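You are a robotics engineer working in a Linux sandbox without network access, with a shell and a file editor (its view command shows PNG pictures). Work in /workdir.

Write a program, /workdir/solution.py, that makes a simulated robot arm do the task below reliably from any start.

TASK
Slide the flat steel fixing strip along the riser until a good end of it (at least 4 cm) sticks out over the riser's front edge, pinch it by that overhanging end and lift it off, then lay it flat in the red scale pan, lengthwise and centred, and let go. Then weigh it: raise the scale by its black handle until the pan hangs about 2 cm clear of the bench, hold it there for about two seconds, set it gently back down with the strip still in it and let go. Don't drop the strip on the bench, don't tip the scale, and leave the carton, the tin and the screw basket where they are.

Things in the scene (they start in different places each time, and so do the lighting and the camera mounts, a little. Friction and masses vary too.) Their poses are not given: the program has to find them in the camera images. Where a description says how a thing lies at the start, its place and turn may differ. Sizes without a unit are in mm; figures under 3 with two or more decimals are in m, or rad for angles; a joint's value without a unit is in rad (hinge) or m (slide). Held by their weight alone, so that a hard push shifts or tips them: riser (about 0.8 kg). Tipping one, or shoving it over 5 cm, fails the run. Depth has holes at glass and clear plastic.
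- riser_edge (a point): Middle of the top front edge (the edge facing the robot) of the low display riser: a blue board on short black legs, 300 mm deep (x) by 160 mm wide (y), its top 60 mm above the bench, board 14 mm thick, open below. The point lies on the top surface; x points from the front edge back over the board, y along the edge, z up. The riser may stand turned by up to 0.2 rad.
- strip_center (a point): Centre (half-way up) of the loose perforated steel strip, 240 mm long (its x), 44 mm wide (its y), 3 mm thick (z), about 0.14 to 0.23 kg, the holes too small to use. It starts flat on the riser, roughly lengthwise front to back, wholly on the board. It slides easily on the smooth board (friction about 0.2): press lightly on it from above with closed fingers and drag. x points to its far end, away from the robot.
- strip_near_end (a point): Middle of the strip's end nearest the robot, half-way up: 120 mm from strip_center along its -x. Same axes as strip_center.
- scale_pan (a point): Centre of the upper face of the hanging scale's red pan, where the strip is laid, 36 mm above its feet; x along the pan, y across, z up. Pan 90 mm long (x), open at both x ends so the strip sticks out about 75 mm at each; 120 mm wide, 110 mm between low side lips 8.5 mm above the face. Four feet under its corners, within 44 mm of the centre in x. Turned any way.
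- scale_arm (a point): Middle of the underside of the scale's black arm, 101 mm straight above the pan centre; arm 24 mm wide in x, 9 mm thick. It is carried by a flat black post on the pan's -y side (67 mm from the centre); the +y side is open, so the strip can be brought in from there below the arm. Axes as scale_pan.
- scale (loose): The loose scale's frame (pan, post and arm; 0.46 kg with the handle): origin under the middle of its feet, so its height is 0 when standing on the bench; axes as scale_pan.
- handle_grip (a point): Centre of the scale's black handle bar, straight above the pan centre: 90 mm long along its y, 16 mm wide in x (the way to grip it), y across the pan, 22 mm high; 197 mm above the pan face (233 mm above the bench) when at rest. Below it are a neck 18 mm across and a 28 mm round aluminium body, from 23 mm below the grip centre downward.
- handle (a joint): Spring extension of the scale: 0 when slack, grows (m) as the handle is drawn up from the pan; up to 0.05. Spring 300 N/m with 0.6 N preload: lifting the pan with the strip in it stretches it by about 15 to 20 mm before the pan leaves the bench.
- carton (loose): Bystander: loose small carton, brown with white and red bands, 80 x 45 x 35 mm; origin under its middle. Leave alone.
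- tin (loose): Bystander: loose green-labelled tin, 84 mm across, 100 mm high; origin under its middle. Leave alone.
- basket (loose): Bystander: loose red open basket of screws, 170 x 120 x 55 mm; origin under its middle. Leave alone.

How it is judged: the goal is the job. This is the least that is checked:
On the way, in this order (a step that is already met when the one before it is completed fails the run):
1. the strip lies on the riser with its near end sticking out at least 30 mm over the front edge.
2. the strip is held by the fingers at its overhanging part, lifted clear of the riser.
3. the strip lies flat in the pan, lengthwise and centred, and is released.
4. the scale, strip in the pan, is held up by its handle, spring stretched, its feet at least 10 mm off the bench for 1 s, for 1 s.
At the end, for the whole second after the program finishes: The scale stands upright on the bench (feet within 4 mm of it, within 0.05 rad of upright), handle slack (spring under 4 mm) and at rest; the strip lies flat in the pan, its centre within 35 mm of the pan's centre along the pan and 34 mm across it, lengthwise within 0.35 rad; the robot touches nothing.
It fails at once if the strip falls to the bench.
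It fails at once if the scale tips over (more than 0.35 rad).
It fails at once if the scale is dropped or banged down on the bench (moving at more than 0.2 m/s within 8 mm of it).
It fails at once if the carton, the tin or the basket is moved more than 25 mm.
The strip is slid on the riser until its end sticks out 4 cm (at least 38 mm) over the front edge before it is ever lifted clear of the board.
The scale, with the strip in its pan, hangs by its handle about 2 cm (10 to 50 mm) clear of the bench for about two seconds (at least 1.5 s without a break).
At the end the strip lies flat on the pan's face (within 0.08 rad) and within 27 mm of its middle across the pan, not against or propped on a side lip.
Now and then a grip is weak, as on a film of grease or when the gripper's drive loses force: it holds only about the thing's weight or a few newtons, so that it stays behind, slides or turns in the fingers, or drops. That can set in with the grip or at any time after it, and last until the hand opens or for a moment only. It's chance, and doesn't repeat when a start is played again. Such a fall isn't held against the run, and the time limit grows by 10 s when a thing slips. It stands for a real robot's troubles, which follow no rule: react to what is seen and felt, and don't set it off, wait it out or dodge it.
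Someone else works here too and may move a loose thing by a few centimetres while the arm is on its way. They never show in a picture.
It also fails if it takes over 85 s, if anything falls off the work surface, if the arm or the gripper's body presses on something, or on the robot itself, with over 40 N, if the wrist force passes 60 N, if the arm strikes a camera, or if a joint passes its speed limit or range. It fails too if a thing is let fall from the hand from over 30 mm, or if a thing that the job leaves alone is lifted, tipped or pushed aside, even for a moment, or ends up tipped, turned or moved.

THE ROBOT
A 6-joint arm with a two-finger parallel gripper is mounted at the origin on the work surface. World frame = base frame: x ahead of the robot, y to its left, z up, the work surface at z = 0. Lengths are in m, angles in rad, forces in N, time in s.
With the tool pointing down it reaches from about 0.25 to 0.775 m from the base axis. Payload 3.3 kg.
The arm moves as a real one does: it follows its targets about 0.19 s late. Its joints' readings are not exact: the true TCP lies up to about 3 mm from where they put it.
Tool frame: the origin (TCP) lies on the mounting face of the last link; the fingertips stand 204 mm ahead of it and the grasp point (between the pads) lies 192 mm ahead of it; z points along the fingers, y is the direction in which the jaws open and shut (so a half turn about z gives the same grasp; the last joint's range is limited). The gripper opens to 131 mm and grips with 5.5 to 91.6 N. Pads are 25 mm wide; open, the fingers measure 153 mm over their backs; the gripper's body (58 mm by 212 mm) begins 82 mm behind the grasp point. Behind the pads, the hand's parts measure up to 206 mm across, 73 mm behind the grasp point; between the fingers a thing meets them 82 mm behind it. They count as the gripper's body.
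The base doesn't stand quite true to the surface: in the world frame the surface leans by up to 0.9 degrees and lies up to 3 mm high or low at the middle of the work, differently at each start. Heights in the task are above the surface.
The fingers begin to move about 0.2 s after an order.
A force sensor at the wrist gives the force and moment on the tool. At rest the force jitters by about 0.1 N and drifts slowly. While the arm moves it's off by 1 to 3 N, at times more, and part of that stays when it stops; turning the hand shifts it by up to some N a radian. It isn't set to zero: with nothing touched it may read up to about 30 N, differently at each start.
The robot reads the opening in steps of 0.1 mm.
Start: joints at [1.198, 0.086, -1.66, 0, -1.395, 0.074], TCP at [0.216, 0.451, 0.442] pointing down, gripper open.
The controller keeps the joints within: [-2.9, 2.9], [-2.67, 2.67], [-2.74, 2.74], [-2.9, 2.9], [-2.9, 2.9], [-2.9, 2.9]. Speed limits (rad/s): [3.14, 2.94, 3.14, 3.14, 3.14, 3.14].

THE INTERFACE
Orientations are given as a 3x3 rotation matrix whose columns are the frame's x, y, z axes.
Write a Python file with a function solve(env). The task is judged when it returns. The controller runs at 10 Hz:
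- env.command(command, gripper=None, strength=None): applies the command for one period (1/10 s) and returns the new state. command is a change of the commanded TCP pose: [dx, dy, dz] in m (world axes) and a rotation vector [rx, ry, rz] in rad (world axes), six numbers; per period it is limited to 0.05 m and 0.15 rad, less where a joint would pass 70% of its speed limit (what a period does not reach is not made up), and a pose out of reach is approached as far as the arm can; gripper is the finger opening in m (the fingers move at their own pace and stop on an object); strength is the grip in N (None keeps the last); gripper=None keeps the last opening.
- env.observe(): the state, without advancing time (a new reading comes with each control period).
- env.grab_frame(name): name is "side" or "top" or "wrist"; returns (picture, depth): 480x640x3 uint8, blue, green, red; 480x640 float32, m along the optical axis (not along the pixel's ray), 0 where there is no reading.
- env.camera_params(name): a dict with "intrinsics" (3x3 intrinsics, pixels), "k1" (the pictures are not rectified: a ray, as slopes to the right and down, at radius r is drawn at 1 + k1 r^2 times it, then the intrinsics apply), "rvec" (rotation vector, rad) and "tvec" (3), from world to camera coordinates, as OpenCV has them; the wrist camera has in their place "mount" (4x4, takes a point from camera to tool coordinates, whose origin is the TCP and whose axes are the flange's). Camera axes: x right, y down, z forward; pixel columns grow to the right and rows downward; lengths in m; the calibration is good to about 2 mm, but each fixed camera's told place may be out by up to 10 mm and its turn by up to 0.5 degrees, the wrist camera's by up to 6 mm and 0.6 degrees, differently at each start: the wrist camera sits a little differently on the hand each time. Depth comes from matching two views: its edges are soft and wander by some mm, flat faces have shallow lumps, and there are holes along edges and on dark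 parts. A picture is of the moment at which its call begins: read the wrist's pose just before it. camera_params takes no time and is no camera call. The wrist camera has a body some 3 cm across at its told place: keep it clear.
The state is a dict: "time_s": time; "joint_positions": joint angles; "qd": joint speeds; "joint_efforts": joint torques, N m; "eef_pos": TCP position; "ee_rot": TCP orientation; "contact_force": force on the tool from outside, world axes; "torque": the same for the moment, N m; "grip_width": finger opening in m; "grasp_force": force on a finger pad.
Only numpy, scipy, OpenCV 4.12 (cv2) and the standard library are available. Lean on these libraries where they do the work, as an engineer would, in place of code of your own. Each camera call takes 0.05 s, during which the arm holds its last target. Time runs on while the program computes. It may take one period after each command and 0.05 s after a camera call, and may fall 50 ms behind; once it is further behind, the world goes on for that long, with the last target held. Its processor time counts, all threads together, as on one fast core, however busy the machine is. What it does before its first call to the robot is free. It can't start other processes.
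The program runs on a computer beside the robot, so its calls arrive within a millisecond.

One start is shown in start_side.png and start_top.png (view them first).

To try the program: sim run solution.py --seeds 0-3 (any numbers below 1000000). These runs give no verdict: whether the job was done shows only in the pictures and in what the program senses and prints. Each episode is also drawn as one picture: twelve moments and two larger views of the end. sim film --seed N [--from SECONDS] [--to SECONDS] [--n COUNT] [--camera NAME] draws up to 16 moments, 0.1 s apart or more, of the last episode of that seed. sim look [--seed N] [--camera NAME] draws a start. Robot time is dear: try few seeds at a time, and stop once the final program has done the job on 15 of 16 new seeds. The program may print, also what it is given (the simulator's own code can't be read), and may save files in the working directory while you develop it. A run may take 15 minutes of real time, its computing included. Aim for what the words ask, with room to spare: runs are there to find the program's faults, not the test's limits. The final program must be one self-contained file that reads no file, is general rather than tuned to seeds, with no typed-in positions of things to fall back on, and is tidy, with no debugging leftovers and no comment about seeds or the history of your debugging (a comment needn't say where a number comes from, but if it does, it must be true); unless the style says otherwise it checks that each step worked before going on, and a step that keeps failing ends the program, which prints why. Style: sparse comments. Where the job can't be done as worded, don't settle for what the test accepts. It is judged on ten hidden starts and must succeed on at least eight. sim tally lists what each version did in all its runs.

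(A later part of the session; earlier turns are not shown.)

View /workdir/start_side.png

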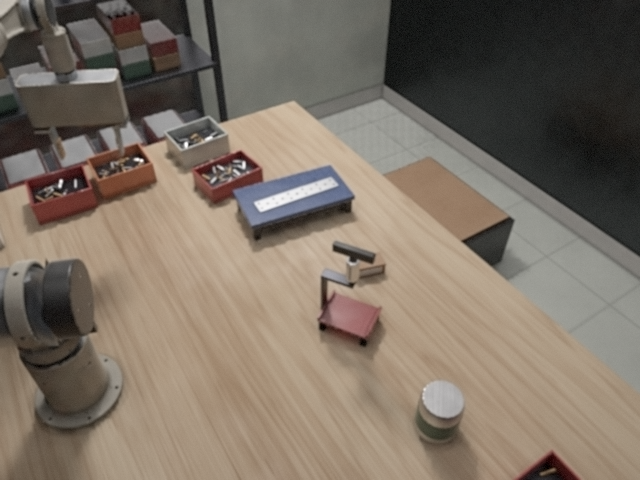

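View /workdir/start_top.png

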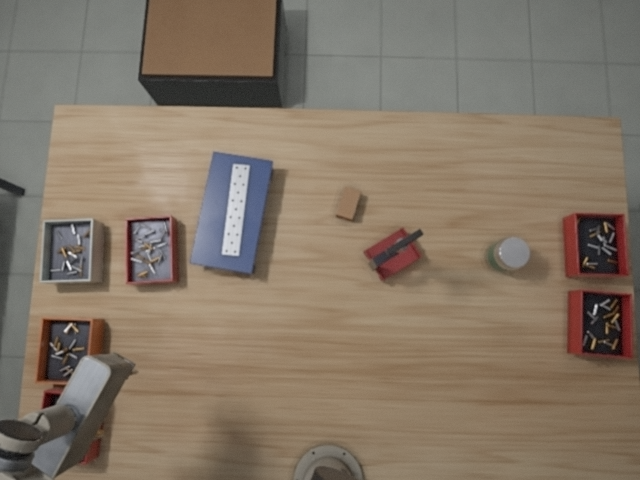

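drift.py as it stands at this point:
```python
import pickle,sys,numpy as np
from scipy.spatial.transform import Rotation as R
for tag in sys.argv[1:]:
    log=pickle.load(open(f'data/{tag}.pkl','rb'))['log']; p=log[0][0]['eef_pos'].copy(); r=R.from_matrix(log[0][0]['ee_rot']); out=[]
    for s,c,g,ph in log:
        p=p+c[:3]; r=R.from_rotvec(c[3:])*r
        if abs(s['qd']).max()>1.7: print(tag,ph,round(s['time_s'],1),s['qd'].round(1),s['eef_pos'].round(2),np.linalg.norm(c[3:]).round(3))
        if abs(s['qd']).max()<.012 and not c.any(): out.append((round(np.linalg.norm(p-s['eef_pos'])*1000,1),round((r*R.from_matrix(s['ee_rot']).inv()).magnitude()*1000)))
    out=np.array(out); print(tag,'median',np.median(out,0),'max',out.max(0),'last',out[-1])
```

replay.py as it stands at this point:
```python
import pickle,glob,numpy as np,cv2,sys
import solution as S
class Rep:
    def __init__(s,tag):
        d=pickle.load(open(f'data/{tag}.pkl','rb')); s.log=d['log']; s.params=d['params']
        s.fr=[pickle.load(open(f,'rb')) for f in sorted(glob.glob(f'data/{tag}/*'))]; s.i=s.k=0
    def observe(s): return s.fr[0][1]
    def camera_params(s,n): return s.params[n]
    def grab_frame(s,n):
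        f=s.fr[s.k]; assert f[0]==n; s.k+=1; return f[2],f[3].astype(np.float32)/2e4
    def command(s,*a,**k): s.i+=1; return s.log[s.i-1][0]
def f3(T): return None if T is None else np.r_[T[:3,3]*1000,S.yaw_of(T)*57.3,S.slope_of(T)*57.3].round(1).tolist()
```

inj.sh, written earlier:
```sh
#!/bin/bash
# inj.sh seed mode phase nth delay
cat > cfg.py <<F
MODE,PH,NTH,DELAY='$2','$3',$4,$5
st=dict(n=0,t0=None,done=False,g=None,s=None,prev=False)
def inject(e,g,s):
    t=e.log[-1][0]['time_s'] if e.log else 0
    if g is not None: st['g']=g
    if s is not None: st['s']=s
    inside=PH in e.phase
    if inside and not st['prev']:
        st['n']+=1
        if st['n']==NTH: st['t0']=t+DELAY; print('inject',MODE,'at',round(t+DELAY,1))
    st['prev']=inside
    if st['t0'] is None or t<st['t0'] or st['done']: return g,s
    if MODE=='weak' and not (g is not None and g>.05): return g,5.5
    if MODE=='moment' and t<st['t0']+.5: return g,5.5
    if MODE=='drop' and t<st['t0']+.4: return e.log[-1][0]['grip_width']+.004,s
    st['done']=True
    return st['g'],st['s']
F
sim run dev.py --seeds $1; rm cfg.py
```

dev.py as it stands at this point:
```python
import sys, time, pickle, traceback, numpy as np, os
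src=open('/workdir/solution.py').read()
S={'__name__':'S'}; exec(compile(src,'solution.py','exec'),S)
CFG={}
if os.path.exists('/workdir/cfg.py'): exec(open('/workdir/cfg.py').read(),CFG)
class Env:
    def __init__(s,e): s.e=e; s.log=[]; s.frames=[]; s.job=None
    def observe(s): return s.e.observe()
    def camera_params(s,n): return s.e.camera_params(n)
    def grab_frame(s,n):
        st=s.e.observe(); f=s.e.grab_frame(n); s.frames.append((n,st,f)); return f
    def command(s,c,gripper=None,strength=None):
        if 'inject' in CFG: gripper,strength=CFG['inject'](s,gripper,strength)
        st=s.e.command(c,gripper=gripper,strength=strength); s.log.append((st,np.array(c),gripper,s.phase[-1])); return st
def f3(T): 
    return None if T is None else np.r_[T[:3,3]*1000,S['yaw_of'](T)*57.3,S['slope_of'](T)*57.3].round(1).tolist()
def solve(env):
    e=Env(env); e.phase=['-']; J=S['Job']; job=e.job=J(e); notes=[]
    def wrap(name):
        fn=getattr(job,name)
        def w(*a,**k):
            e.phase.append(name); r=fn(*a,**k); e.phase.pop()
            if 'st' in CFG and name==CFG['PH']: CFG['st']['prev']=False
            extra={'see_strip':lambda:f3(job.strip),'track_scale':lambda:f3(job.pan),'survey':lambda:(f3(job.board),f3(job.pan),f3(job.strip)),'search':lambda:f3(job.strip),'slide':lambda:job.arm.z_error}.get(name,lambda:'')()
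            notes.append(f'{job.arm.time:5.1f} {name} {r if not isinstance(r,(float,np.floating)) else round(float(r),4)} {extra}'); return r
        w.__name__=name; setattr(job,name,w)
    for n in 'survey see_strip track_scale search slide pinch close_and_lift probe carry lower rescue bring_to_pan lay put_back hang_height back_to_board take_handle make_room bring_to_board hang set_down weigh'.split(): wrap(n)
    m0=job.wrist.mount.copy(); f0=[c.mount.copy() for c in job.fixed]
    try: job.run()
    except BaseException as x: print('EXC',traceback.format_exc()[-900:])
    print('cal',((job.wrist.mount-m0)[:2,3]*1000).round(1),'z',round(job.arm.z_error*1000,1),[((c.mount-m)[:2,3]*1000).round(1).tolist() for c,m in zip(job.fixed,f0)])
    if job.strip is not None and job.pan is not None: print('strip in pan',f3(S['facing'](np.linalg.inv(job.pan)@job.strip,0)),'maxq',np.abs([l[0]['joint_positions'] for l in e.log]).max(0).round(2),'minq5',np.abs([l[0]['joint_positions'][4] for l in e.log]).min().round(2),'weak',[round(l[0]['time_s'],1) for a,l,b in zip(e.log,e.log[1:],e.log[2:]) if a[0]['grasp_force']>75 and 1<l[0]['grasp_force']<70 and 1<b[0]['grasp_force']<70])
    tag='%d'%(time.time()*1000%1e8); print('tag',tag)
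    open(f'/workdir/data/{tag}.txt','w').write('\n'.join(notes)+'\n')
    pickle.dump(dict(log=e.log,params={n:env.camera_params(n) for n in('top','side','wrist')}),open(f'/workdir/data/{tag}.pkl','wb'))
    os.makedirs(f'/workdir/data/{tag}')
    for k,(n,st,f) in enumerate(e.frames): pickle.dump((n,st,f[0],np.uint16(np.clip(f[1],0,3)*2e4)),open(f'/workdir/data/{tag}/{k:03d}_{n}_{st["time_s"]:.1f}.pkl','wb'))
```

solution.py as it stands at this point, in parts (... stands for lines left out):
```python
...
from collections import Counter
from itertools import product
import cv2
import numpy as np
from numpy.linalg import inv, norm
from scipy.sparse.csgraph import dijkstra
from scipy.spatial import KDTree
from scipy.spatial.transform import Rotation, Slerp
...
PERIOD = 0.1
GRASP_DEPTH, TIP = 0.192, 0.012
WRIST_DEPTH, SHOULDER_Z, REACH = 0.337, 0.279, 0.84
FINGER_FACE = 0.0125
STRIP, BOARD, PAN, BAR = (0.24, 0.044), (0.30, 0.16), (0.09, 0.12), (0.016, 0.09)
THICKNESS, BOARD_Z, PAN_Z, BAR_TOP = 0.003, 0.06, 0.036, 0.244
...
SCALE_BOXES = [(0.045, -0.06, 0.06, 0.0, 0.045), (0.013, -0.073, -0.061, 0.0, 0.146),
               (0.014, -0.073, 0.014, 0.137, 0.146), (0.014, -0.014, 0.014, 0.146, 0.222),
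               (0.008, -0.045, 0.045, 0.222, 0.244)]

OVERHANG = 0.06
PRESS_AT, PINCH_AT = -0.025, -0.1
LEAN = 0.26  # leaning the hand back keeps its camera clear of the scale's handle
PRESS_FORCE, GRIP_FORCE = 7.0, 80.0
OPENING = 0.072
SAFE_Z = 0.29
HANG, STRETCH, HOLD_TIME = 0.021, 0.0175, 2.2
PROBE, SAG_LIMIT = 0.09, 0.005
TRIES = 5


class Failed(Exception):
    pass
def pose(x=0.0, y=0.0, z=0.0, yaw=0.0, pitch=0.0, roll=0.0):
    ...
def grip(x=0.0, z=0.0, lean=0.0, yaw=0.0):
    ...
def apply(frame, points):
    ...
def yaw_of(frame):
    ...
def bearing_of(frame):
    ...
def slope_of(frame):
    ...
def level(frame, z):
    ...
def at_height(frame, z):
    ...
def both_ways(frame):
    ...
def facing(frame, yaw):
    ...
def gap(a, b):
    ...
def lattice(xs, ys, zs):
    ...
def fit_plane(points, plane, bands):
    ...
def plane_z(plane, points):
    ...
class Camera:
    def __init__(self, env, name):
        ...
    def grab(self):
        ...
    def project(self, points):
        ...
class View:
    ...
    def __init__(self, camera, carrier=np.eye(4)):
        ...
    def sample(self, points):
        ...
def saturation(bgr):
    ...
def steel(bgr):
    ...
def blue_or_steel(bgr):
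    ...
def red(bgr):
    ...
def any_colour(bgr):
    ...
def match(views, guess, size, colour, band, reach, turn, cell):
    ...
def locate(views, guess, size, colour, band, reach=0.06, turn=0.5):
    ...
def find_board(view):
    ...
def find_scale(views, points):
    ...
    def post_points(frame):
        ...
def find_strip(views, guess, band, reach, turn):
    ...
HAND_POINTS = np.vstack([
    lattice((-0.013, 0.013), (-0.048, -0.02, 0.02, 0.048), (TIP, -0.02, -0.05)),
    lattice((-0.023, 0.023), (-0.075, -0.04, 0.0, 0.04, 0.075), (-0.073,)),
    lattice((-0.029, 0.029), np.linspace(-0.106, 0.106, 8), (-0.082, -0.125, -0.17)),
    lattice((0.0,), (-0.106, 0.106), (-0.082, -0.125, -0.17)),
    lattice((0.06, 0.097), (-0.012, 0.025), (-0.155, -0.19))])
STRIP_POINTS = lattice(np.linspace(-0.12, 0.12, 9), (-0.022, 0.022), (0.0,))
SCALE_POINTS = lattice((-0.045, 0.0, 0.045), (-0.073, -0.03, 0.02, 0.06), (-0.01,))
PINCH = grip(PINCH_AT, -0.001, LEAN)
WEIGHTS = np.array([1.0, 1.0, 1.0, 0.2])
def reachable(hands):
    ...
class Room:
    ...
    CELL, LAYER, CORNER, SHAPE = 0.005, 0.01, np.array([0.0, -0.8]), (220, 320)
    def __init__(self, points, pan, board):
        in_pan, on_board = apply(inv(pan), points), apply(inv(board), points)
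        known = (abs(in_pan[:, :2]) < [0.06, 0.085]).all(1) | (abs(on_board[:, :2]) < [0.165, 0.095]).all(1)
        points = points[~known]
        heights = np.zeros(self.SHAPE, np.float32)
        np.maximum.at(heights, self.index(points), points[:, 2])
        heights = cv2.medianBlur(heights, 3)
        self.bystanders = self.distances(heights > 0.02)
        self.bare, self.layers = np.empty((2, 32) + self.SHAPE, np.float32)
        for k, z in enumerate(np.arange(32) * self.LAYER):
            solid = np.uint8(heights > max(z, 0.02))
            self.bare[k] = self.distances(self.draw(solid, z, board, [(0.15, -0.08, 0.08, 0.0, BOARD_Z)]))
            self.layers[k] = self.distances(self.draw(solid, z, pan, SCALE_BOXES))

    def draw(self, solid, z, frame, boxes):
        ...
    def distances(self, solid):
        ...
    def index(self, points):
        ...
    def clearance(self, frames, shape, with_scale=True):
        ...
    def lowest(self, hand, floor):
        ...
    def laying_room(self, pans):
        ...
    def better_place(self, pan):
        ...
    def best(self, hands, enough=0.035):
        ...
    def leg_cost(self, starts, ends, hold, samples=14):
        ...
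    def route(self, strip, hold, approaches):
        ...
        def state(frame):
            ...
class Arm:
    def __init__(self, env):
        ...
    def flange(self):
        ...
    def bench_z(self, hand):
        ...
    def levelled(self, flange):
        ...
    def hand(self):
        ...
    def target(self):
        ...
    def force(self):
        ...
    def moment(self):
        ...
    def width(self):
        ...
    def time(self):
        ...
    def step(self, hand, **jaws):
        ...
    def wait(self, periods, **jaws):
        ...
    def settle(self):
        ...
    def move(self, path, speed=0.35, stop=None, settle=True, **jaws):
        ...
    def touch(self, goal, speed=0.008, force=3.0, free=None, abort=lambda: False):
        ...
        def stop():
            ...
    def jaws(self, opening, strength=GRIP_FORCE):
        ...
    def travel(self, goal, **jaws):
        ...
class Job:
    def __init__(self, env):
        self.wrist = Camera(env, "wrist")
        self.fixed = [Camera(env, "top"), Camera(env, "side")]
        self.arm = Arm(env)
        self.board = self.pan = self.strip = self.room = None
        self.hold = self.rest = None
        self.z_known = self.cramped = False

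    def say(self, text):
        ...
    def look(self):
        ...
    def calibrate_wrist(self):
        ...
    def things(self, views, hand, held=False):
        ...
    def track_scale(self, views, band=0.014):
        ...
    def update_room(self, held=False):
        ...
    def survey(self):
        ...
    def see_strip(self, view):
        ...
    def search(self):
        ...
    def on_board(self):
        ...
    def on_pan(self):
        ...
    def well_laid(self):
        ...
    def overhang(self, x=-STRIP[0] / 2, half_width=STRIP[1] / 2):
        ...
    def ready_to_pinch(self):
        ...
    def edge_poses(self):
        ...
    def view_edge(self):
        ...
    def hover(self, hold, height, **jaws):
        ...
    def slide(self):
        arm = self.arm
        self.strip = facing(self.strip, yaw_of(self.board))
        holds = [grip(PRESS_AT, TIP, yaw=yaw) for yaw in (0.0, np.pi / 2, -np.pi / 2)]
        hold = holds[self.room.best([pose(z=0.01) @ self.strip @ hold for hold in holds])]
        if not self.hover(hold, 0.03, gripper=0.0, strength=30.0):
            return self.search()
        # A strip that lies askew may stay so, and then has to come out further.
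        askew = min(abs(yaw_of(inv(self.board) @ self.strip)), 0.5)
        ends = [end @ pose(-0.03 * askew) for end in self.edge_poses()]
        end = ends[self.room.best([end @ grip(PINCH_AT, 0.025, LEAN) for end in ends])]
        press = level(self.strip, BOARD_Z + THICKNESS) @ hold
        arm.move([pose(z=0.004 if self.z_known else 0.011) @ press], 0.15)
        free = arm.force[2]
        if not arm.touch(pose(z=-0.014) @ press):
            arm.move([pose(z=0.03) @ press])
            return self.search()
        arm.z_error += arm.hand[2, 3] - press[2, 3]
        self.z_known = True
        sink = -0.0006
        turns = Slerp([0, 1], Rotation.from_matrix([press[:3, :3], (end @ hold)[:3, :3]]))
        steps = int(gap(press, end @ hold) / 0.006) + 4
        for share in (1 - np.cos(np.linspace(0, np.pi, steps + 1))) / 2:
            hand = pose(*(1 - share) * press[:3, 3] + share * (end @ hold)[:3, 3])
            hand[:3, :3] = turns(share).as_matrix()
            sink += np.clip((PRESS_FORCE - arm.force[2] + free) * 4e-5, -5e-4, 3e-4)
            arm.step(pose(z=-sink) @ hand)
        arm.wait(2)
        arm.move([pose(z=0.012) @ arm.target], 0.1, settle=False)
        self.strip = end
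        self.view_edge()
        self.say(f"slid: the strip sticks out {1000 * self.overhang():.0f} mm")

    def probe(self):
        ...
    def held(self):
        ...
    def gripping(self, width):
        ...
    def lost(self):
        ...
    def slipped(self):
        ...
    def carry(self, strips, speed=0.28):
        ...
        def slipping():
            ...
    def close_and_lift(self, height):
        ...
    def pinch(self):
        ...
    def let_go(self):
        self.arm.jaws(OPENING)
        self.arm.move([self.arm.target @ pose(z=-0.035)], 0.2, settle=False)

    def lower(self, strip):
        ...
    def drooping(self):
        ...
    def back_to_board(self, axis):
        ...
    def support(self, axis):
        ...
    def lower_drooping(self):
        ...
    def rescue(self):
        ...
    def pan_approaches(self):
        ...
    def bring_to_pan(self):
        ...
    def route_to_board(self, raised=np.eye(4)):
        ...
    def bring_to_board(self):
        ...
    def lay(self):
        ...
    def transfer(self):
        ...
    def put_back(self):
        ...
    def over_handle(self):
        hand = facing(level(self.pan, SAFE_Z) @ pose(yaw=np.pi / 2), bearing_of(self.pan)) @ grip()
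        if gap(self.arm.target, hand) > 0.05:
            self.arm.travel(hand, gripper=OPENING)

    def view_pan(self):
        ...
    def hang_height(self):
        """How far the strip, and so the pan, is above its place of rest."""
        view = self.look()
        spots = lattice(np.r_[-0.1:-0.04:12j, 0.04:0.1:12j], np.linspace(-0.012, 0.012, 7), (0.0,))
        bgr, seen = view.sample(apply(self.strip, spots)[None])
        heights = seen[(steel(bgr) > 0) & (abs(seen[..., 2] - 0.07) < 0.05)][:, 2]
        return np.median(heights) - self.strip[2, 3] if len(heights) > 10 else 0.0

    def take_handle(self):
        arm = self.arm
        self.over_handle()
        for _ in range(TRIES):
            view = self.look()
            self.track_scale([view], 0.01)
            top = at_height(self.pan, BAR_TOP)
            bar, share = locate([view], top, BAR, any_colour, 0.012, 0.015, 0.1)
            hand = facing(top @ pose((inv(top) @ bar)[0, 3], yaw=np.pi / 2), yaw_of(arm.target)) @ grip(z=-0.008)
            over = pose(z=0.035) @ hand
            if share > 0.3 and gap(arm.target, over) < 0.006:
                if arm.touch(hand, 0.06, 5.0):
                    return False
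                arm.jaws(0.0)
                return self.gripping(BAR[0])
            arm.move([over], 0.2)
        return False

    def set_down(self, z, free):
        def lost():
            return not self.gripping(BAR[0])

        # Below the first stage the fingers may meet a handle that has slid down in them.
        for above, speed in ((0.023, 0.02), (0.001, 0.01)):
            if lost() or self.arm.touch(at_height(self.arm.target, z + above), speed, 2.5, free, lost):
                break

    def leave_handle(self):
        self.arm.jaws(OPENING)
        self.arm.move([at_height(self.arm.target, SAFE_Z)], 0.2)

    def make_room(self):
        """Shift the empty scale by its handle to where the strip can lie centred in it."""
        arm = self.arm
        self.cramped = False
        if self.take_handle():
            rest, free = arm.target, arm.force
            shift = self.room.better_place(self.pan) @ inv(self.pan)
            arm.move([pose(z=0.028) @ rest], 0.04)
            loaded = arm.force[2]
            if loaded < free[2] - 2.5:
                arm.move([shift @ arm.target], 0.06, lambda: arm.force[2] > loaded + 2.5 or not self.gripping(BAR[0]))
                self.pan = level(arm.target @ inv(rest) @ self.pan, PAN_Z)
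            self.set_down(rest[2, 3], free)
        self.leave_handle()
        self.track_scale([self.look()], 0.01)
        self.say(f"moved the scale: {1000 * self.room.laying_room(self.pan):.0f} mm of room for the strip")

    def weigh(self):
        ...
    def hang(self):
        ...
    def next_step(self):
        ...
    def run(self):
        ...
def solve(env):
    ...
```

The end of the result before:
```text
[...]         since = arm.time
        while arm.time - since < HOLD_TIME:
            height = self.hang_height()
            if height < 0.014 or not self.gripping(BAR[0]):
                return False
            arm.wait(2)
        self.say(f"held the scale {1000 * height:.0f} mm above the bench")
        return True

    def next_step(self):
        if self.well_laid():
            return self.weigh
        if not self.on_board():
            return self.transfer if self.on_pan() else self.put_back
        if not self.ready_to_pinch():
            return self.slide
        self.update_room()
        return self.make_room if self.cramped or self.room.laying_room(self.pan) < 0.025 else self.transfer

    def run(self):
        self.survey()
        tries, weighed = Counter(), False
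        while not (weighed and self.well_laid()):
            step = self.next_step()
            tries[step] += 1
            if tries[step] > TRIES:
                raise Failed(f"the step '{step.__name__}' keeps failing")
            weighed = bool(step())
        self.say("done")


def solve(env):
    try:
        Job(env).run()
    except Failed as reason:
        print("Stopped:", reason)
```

```bash
cd /workdir; python3 - <<'E'
s=open('solution.py').read()
def rep(a,b):
    global s
    assert s.count(a)==1,a
    s=s.replace(a,b)
rep('''            return self.search()
        # A strip that''','''            return self.search()
        self.update_room()
        # A strip that''')
rep("0.021, 0.0175, 2.2","0.021, 0.0175, 1.9")
rep("        self.hold = self.rest = None\n","        self.hold = None  # the hand in the frame of the held strip\n        self.rest = None  # what probe() read when the strip was gripped\n")
open('solution.py','w').write(s)
E
./inj.sh 27 drop carry 1 1.0; ./inj.sh 31 drop carry 1 1.1;  ./inj.sh 33 drop carry 2 0.9; python3 drift.py $(ls -t data/*.pkl | head -3 | xargs -n1 basename | sed s/.pkl//); for f in $(ls -t data/*.txt | head -3); do grep search $f; done
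```

```text
seed 27: ran (62.94 s, 1.54 s of it while the program computed)
  peaks (forces smoothed over 0.04 s; joint_speed as a share of its limit): {'wrist_N': 21.47, 'joint_speed': 0.41}; upsets: ['scale was moved 32 mm at 3.4 s']
  printed:
     10.8 s  slid: the strip sticks out 57 mm
     14.2 s  lifted the strip by its end
    inject drop at 15.2
     15.5 s  the strip slipped
     28.6 s  picked the strip up again
     38.0 s  lifted the strip by its end
     50.5 s  laid the strip in the pan
     56.2 s  held the scale 21 mm above the bench
     61.5 s  done
    cal [ 0.1 -4.5] z 1.3 [[0.2, 2.0], [4.4, 4.7]]
    strip in pan [1.0, 2.0, 3.0, 0.5, 0.1] maxq [1.2  0.61 2.61 0.3  1.48 1.49] minq5 0.6 weak [32.5]
    tag 25325496
seed 27 drawn, picture: /workdir/pics/film_34_27.png
1 run
seed 31: ran (66.54 s, 1.34 s of it while the program computed)
  peaks (forces smoothed over 0.04 s; joint_speed as a share of its limit): {'wrist_N': 16.89, 'joint_speed': 0.46}; upsets: ['scale was moved 18 mm at 46.4 s']
  printed:
     10.9 s  slid: the strip sticks out 64 mm
     14.4 s  lifted the strip by its end
    inject drop at 15.5
     15.8 s  the strip slipped
     27.3 s  picked the strip up again
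     37.5 s  the grip did not hold
     42.8 s  lifted the strip by its end
     54.1 s  laid the strip in the pan
     59.8 s  held the scale 21 mm above the bench
     65.1 s  done
    cal [-2.9 -5.2] z -2.6 [[-8.0, 1.0], [16.2, 5.7]]
    strip in pan [2.0, -0.0, 2.8, -0.8, 0.2] maxq [1.2  0.69 2.08 0.34 1.55 1.84] minq5 0.7 weak [32.0, 36.9]
    tag 25418372
seed 31 drawn, picture: /workdir/pics/film_35_31.png
1 run
seed 33: ran (78.6 s, 1.25 s of it while the program computed)
  peaks (forces smoothed over 0.04 s; joint_speed as a share of its limit): {'wrist_N': 22.7, 'joint_speed': 0.47}; upsets: ['scale was moved 18 mm at 32.0 s']
  printed:
     10.9 s  slid: the strip sticks out 58 mm
     23.8 s  moved the scale: 97 mm of room for the strip
     29.8 s  lifted the strip by its end
    inject drop at 33.3
     33.8 s  the strip slipped
     44.9 s  picked the strip up again
     55.2 s  lifted the strip by its end
     66.1 s  laid the strip in the pan
     71.8 s  held the scale 20 mm above the bench
     77.1 s  done
    cal [-5.4 -0.8] z -0.6 [[4.3, 2.5], [3.9, 7.6]]
    strip in pan [3.0, 1.0, 2.9, -1.2, 0.0] maxq [1.2  0.48 2.5  0.36 1.53 1.76] minq5 0.72 weak [49.8]
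    tag 25517285
seed 33 drawn, picture: /workdir/pics/film_36_33.png
1 run
25517285 median [0.6 1. ] max [2. 5.] last [0.5 0. ]
25418372 median [0.6 1. ] max [2.6 3. ] last [0.7 0. ]
25325496 median [0.5 1. ] max [1.9 5. ] last [0.5 1. ]
 36.9 search None [453.6, -104.7, 2.6, -73.9, 0.0]
 19.0 search None [459.3, 157.2, 2.6, -56.5, 0.2]
 19.0 search None [313.1, 81.6, 33.9, -20.9, 14.9]
```

```bash
cd /workdir; sim run solution.py --seeds 1000-1007
```

```text
seed 1000: ran (56.48 s, 0.58 s of it while the program computed)
  peaks (forces smoothed over 0.04 s; joint_speed as a share of its limit): {'wrist_N': 13.22, 'joint_speed': 0.46}; upsets: ['scale was moved 30 mm at 12.9 s']
  printed:
     10.8 s  slid: the strip sticks out 62 mm
     25.6 s  moved the scale: 88 mm of room for the strip
     31.5 s  lifted the strip by its end
     44.2 s  laid the strip in the pan
     49.8 s  held the scale 22 mm above the bench
     55.1 s  done
seed 1001: ran (62.22 s, 1.27 s of it while the program computed)
  peaks (forces smoothed over 0.04 s; joint_speed as a share of its limit): {'wrist_N': 12.32, 'joint_speed': 0.47}; upsets: ['scale was moved 31 mm at 42.7 s']
  printed:
     11.7 s  slid: the strip sticks out 66 mm
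     15.2 s  the grip did not hold
     22.0 s  lifted the strip by its end
     23.8 s  the strip slipped
     38.4 s  lifted the strip by its end
     49.8 s  laid the strip in the pan
     55.6 s  held the scale 20 mm above the bench
     60.9 s  done
seed 1002: ran (39.48 s, 0.62 s of it while the program computed)
  peaks (forces smoothed over 0.04 s; joint_speed as a share of its limit): {'wrist_N': 13.1, 'joint_speed': 0.44}
  printed:
     11.4 s  slid: the strip sticks out 63 mm
     14.8 s  lifted the strip by its end
     27.1 s  laid the strip in the pan
     32.8 s  held the scale 22 mm above the bench
     38.1 s  done
seed 1003: ran (37.94 s, 0.94 s of it while the program computed)
  peaks (forces smoothed over 0.04 s; joint_speed as a share of its limit): {'wrist_N': 14.03, 'joint_speed': 0.44}; upsets: ['scale was moved 34 mm at 15.2 s']
  printed:
     10.8 s  slid: the strip sticks out 63 mm
     14.1 s  lifted the strip by its end
     25.6 s  laid the strip in the pan
     31.3 s  held the scale 21 mm above the bench
     36.6 s  done
seed 1004: ran (68.87 s, 0.57 s of it while the program computed)
  peaks (forces smoothed over 0.04 s; joint_speed as a share of its limit): {'wrist_N': 43.43, 'joint_speed': 0.53}; upsets: ['scale was moved 32 mm at 16.2 s']
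  printed:
     12.1 s  slid: the strip sticks out 66 mm
     17.6 s  moved the scale: 5 mm of room for the strip
     28.2 s  moved the scale: 97 mm of room for the strip
     38.5 s  moved the scale: 84 mm of room for the strip
     44.8 s  lifted the strip by its end
     56.6 s  laid the strip in the pan
     62.2 s  held the scale 22 mm above the bench
     67.5 s  done
seed 1005: ran (39.07 s, 0.47 s of it while the program computed)
  peaks (forces smoothed over 0.04 s; joint_speed as a share of its limit): {'wrist_N': 12.77, 'joint_speed': 0.46}
  printed:
     11.3 s  slid: the strip sticks out 64 mm
     14.7 s  lifted the strip by its end
     26.8 s  laid the strip in the pan
     32.4 s  held the scale 22 mm above the bench
     37.7 s  done
seed 1006: ran (38.32 s, 0.77 s of it while the program computed)
  peaks (forces smoothed over 0.04 s; joint_speed as a share of its limit): {'wrist_N': 12.49, 'joint_speed': 0.45}; upsets: ['scale was moved 27 mm at 17.9 s']
  printed:
     10.4 s  slid: the strip sticks out 64 mm
     13.7 s  lifted the strip by its end
     25.9 s  laid the strip in the pan
     31.7 s  held the scale 21 mm above the bench
     37.0 s  done
seed 1007: ran (45.67 s, 0.87 s of it while the program computed)
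  peaks (forces smoothed over 0.04 s; joint_speed as a share of its limit): {'wrist_N': 12.96, 'joint_speed': 0.48}; upsets: ['scale was moved 19 mm at 22.0 s']
  printed:
     10.7 s  slid: the strip sticks out 61 mm
     14.1 s  the grip did not hold
     21.0 s  lifted the strip by its end
     33.3 s  laid the strip in the pan
     39.0 s  held the scale 21 mm above the bench
     44.3 s  done
seed 1000 drawn, picture: /workdir/pics/film_44_1000.png
seed 1001 drawn, picture: /workdir/pics/film_44_1001.png
seed 1002 drawn, picture: /workdir/pics/film_44_1002.png
seed 1003 drawn, picture: /workdir/pics/film_44_1003.png
seed 1004 drawn, picture: /workdir/pics/film_44_1004.png
seed 1005 drawn, picture: /workdir/pics/film_44_1005.png
seed 1006 drawn, picture: /workdir/pics/film_44_1006.png
seed 1007 drawn, picture: /workdir/pics/film_44_1007.png
8 run
```

```bash
cd /workdir; sim film --seed 1004 --from 15.5 --to 17 --n 12 --camera wrist; sim run dev.py --seeds 1004; T=$(ls -t data/*.txt | head -1); grep -v -E "probe|hang_h" $T | head -40
```

View /workdir/pics/film_44_1004.png

```text
picture: /workdir/pics/part_4_1004.png
seed 1004: ran (59.76 s, 0.96 s of it while the program computed)
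  peaks (forces smoothed over 0.04 s; joint_speed as a share of its limit): {'wrist_N': 43.56, 'joint_speed': 0.43}; upsets: ['scale was moved 32 mm at 16.5 s']
  printed:
     12.4 s  slid: the strip sticks out 67 mm
     18.0 s  moved the scale: 0 mm of room for the strip
     30.0 s  moved the scale: 90 mm of room for the strip
     36.2 s  lifted the strip by its end
     47.3 s  laid the strip in the pan
     53.0 s  held the scale 22 mm above the bench
     58.4 s  done
    cal [ 3.  -1.1] z -7.5 [[-1.1, 17.1], [-1.3, 13.1]]
    strip in pan [-1.0, 1.0, 2.8, 0.8, 0.3] maxq [1.2  0.52 2.56 0.3  1.58 1.3 ] minq5 0.65 weak []
    tag 25835146
seed 1004 drawn, picture: /workdir/pics/film_45_1004.png
1 run
  2.3 survey None ([530.2, 225.2, 60.0, -2.9, 0.0], [655.8, -106.5, 36.0, 41.2, 0.0], [548.2, 245.1, 62.7, -14.9, 0.2])
  4.3 see_strip True [551.3, 245.3, 62.8, -14.9, 0.0]
  4.3 track_scale True [656.5, -105.9, 36.0, 41.2, 0.0]
 12.4 see_strip True [432.9, 228.0, 62.7, -2.9, 0.1]
 12.4 slide None -0.007480751072259109
 12.4 track_scale True [656.5, -105.9, 36.0, 41.2, 0.0]
 15.5 track_scale True [659.1, -110.3, 36.0, 41.2, 0.0]
 16.1 track_scale True [659.1, -110.3, 36.0, 41.2, 0.0]
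 16.8 take_handle False 
 18.0 track_scale True [627.8, -121.7, 36.0, 41.2, 0.0]
 18.0 make_room None 
 18.0 track_scale True [627.6, -113.9, 36.0, 41.2, 0.0]
 18.0 track_scale True [627.8, -121.7, 36.0, 41.2, 0.0]
 19.1 track_scale True [628.6, -121.0, 36.0, 41.2, 0.0]
 20.6 take_handle True 
 28.4 set_down None 
 30.0 track_scale True [605.0, -140.9, 36.0, 6.8, 0.0]
 30.0 make_room None 
 30.0 track_scale True [605.1, -132.9, 36.0, 6.8, 0.0]
 33.9 see_strip True [434.9, 227.9, 62.7, -2.9, 0.0]
 36.2 close_and_lift True 
 36.2 pinch True 
 36.2 track_scale True [603.2, -134.1, 36.0, 6.8, 0.0]
 38.8 carry True 
 38.8 track_scale True [603.1, -133.1, 36.0, 6.8, 0.0]
 40.5 carry True 
 40.5 track_scale True [602.5, -145.2, 36.0, 6.8, 0.0]
 41.5 carry True 
 41.5 track_scale True [602.0, -141.3, 36.0, 6.8, 0.0]
 44.4 lower None 
 47.3 track_scale True [604.9, -139.9, 36.0, 6.8, 0.0]
 47.3 see_strip True [604.9, -139.9, 38.8, 6.8, 0.9]
 47.3 lay None 
 47.3 bring_to_pan None 
 47.3 track_scale True [604.9, -139.9, 36.0, 6.8, 0.0]
 48.0 track_scale True [603.9, -140.0, 36.0, 6.1, 0.0]
 49.5 take_handle True 
 49.5 see_strip True [603.9, -140.0, 38.8, 6.8, 0.2]
 53.0 hang True 
 56.8 set_down None
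```

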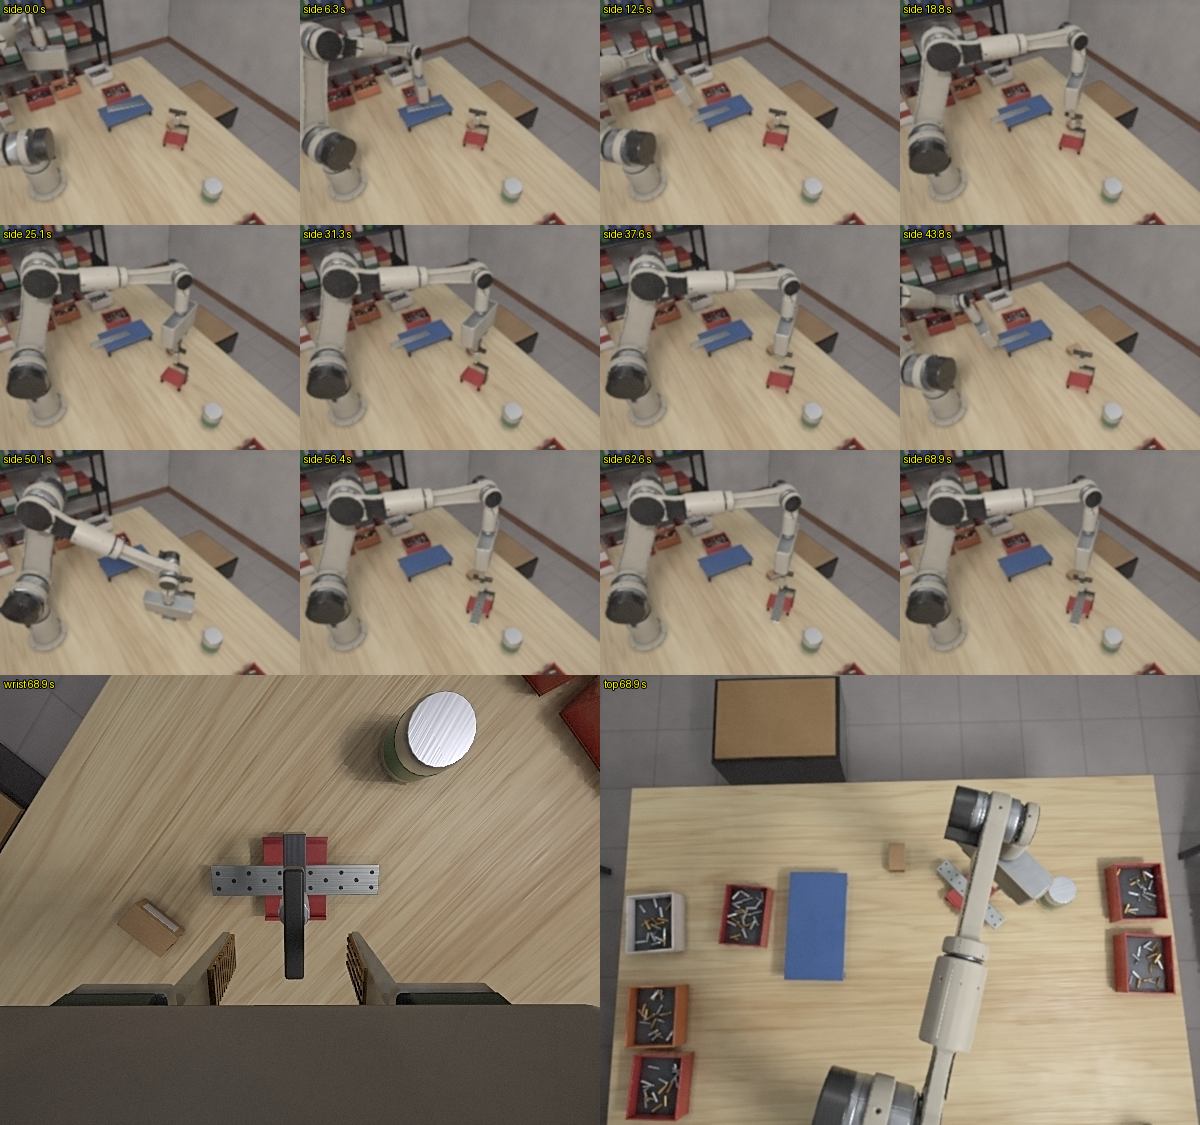

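```bash
cd /workdir; cat > t6.py <<'E'
from replay import *
import os,re
for f in sorted(glob.glob('data/2[45]*.txt'))+sorted(glob.glob('data/238*.txt')):
    tag=f[5:-4]
    if not os.path.isdir('data/'+tag): continue
    e=Rep(tag); j=S.Job(e)
    try: j.survey()
    except Exception as x: print(tag,x); continue
    base=j.room; notes=[l.split(None,3) for l in open(f)]
    for k,fr in enumerate(e.fr):
        if k<3 or fr[0]!='top' or e.fr[k+1][0]!='side': continue
        t=fr[1]['time_s']; e.k=k; j.arm.state=fr[1]; j.hold=S.PINCH
        def last(names):
            v=[eval(n[3]) for n in notes if n[1] in names and float(n[0])<=t+.06]
            return v[-1] if v else None
        p=last(['track_scale']); st=last(['see_strip','search'])
        j.pan=S.pose(p[0]/1e3,p[1]/1e3,.036,p[3]/57.3); j.strip=S.pose(st[0]/1e3,st[1]/1e3,st[2]/1e3,st[3]/57.3)
        j.update_room(abs(j.arm.width-.043)<.003)
        L,I,J=np.nonzero((j.room.bare==0)&(base.bare[2]>.03)[None]); P=np.c_[I*.005,J*.005-.8,L*.01]; P=P[np.linalg.norm(P[:,:2]-j.pan[:2,3],axis=1)<.25]
        if len(P): print(tag,round(t,1),'hand z',j.arm.hand[2,3].round(2),'cells',len({(a,b) for a,b,c in P}),'top',P[:,2].max(),'in pan',S.apply(np.linalg.inv(j.pan),P).mean(0).round(2)[:2],'room',j.room.laying_room(j.pan).round(3),base.laying_room(j.pan).round(3))
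E
python3 t6.py
```

```text
24055950 38.6 hand z 0.08 cells 1 top 0.02 in pan [-0.03  0.09] room 0.067 0.1
24153271 17.4 hand z 0.07 cells 2 top 0.02 in pan [ 0.09 -0.14] room 0.015 0.014
24153271 51.7 hand z 0.28 cells 4 top 0.02 in pan [0.04 0.2 ] room 0.111 0.107
24599297 35.4 hand z 0.29 cells 1 top 0.02 in pan [0.06 0.21] room 0.114 0.113
24599297 53.6 hand z 0.07 cells 4 top 0.02 in pan [-0.07  0.07] room 0.108 0.113
24751085 28.2 hand z 0.29 cells 4 top 0.02 in pan [ 0.   -0.23] room 0.032 0.032
24819592 32.2 hand z 0.07 cells 1 top 0.02 in pan [-0.03 -0.12] room 0.063 0.018
25027969 24.8 hand z 0.29 cells 1 top 0.02 in pan [-0.09  0.2 ] room 0.139 0.141
25027969 43.2 hand z 0.08 cells 10 top 0.02 in pan [-0.09  0.1 ] room 0.043 0.141
25085560 14.8 hand z 0.07 cells 2 top 0.02 in pan [ 0.18 -0.07] room 0.079 0.14
25085560 24.2 hand z 0.08 cells 2 top 0.02 in pan [0.19 0.05] room 0.079 0.14
25085560 26.6 hand z 0.07 cells 1 top 0.02 in pan [0.2  0.04] room 0.089 0.137
25149587 24.8 hand z 0.29 cells 3 top 0.02 in pan [ 0.14 -0.01] room 0.078 0.078
25325496 14.3 hand z 0.08 cells 2 top 0.1 in pan [-0.01 -0.09] room 0.066 0.083
25325496 34.5 hand z 0.17 cells 1 top 0.02 in pan [ 0.21 -0.09] room 0.083 0.083
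25325496 42.0 hand z 0.07 cells 3 top 0.1 in pan [-0.   -0.09] room 0.076 0.083
25517285 23.9 hand z 0.29 cells 2 top 0.02 in pan [-0.21  0.02] room 0.087 0.087
25517285 36.9 hand z 0.29 cells 2 top 0.02 in pan [0.04 0.21] room 0.081 0.073
25835146 18.0 hand z 0.28 cells 1 top 0.02 in pan [0.18 0.08] room 0.005 0.005
23857238 23.6 hand z 0.29 cells 5 top 0.02 in pan [ 0.02 -0.15] room 0.079 0.1
23857238 33.1 hand z 0.07 cells 4 top 0.02 in pan [-0.16 -0.04] room 0.047 0.1
23858273 21.8 hand z 0.29 cells 1 top 0.02 in pan [-0.06 -0.13] room 0.113 0.107
23858273 27.6 hand z 0.08 cells 2 top 0.03 in pan [-0.06 -0.17] room 0.108 0.107
23858273 30.2 hand z 0.07 cells 2 top 0.02 in pan [-0.07  0.09] room 0.106 0.107
```

```bash
cd /workdir; python3 - <<'E'
s=open('solution.py').read()
def rep(a,b):
    global s
    assert s.count(a)==1,a
    s=s.replace(a,b)
def between(a,b,new):
    global s
    i=s.index(a); j=s.index(b,i); s=s[:i]+new+s[j:]
rep('''        self.bystanders = self.distances(heights > 0.02)
''','''        _, blobs, stats, _ = cv2.connectedComponentsWithStats(np.uint8(heights > 0.025))
        heights[(blobs == 0) | (stats[blobs, cv2.CC_STAT_AREA] < 16)] = 0.0
        self.bystanders = self.distances(heights > 0)
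''')
rep("np.uint8(heights > max(z, 0.02))","np.uint8(heights > z)")
rep("OPENING = 0.072","OPENING, WIDE_OPENING = 0.072, 0.125")
between("    def take_handle","    def set_down",'''    def handle_pose(self):
        """The hand's pose on the handle as it is seen now, or None."""
        view = self.look()
        self.track_scale([view], 0.01)
        top = at_height(self.pan, BAR_TOP)
        bar, share = locate([view], top, BAR, any_colour, 0.012, 0.015, 0.1)
        across = top @ pose((inv(top) @ bar)[0, 3], yaw=np.pi / 2)
        return facing(across, yaw_of(self.arm.target)) @ grip(z=-0.008) if share > 0.25 else None

    def take_handle(self):
        """Come down wide open, so that a scale moved meanwhile still ends up between the fingers."""
        arm = self.arm
        self.over_handle()
        for _ in range(TRIES):
            hand = self.handle_pose()
            if hand is None:
                return False
            if gap(arm.target, hand) < 0.004:
                arm.jaws(0.0)
                return self.gripping(BAR[0])
            if arm.target[2, 3] < BAR_TOP:
                arm.move([hand], 0.08)
                continue
            arm.move([pose(z=0.035) @ hand], 0.2, gripper=WIDE_OPENING)
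            if arm.touch(hand, 0.04, 5.0):
                return False
        return False

''')
rep("            self.arm.travel(hand, gripper=OPENING)","            self.arm.travel(hand, gripper=WIDE_OPENING)")
rep("        self.arm.jaws(OPENING)\n        self.arm.move([at_height(self.arm.target, SAFE_Z)], 0.2)","        self.arm.jaws(WIDE_OPENING)\n        self.arm.move([at_height(self.arm.target, SAFE_Z)], 0.2)")
rep('''self.say(f"moved the scale: {1000 * self.room.laying_room(self.pan):.0f} mm of room for the strip")''','''self.say(f"making room: now {1000 * self.room.laying_room(self.pan):.0f} mm around the strip's place")''')
open('solution.py','w').write(s)
E
python3 t6.py; sed -i 's/back_to_board take_handle/back_to_board handle_pose take_handle/; s/{r if not isinstance(r,(float,np.floating)) else round(float(r),4)}/{f3(r) if isinstance(r,np.ndarray) else r if not isinstance(r,(float,np.floating)) else round(float(r),4)}/' dev.py; sim run dev.py --seeds 1004,1000; for f in $(ls -t data/*.txt | head -2); do grep -E "handle" $f; done
```

```text
seed 1004: ran (59.87 s, 0.62 s of it while the program computed)
  peaks (forces smoothed over 0.04 s; joint_speed as a share of its limit): {'wrist_N': 12.49, 'joint_speed': 0.43}; upsets: ['scale was moved 32 mm at 16.3 s']
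  printed:
     12.1 s  slid: the strip sticks out 67 mm
     29.2 s  making room: now 95 mm around the strip's place
     35.5 s  lifted the strip by its end
     46.6 s  laid the strip in the pan
     52.8 s  held the scale 22 mm above the bench
     58.4 s  done
    cal [ 3.  -1.2] z -7.5 [[-0.0, 20.0], [-2.5, 15.1]]
    strip in pan [-1.0, 1.0, 3.0, 0.5, 0.4] maxq [1.2  0.52 2.55 0.3  1.57 1.32] minq5 0.66 weak []
    tag 26121770
seed 1000: ran (55.78 s, 0.62 s of it while the program computed)
  peaks (forces smoothed over 0.04 s; joint_speed as a share of its limit): {'wrist_N': 12.03, 'joint_speed': 0.47}; upsets: ['scale was moved 30 mm at 13.1 s']
  printed:
     11.1 s  slid: the strip sticks out 62 mm
     25.2 s  making room: now 105 mm around the strip's place
     31.1 s  lifted the strip by its end
     42.4 s  laid the strip in the pan
     48.8 s  held the scale 23 mm above the bench
     54.4 s  done
    cal [-0.6 -1. ] z -4.1 [[-4.4, -3.5], [9.0, 8.0]]
    strip in pan [-2.0, 2.0, 2.9, 0.5, 0.1] maxq [1.2  0.53 2.39 0.33 1.51 2.07] minq5 0.73 weak []
    tag 26116336
seed 1000 drawn, picture: /workdir/pics/film_47_1000.png
seed 1004 drawn, picture: /workdir/pics/film_47_1004.png
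2 run
 15.2 handle_pose [656.9, -112.1, 236.0, -49.6, 180.0] 
 17.1 handle_pose [627.5, -121.9, 236.0, -47.8, 180.0] 
 17.9 handle_pose [627.0, -122.4, 236.0, -50.4, 180.0] 
 18.6 handle_pose [626.2, -121.6, 236.0, -50.4, 180.0] 
 19.5 take_handle True 
 46.6 handle_pose [644.5, -144.7, 236.0, -84.0, 180.0] 
 48.5 handle_pose [644.4, -143.7, 236.0, -84.0, 180.0] 
 49.4 take_handle True 
 14.0 handle_pose [489.1, -256.2, 236.0, 1.6, 180.0] 
 16.1 handle_pose [488.0, -255.2, 236.0, 2.4, 180.0] 
 17.0 take_handle True 
 42.4 handle_pose [461.2, -257.1, 236.0, -14.0, 180.0] 
 44.3 handle_pose [460.2, -256.8, 236.0, -14.0, 180.0] 
 45.3 take_handle True
```

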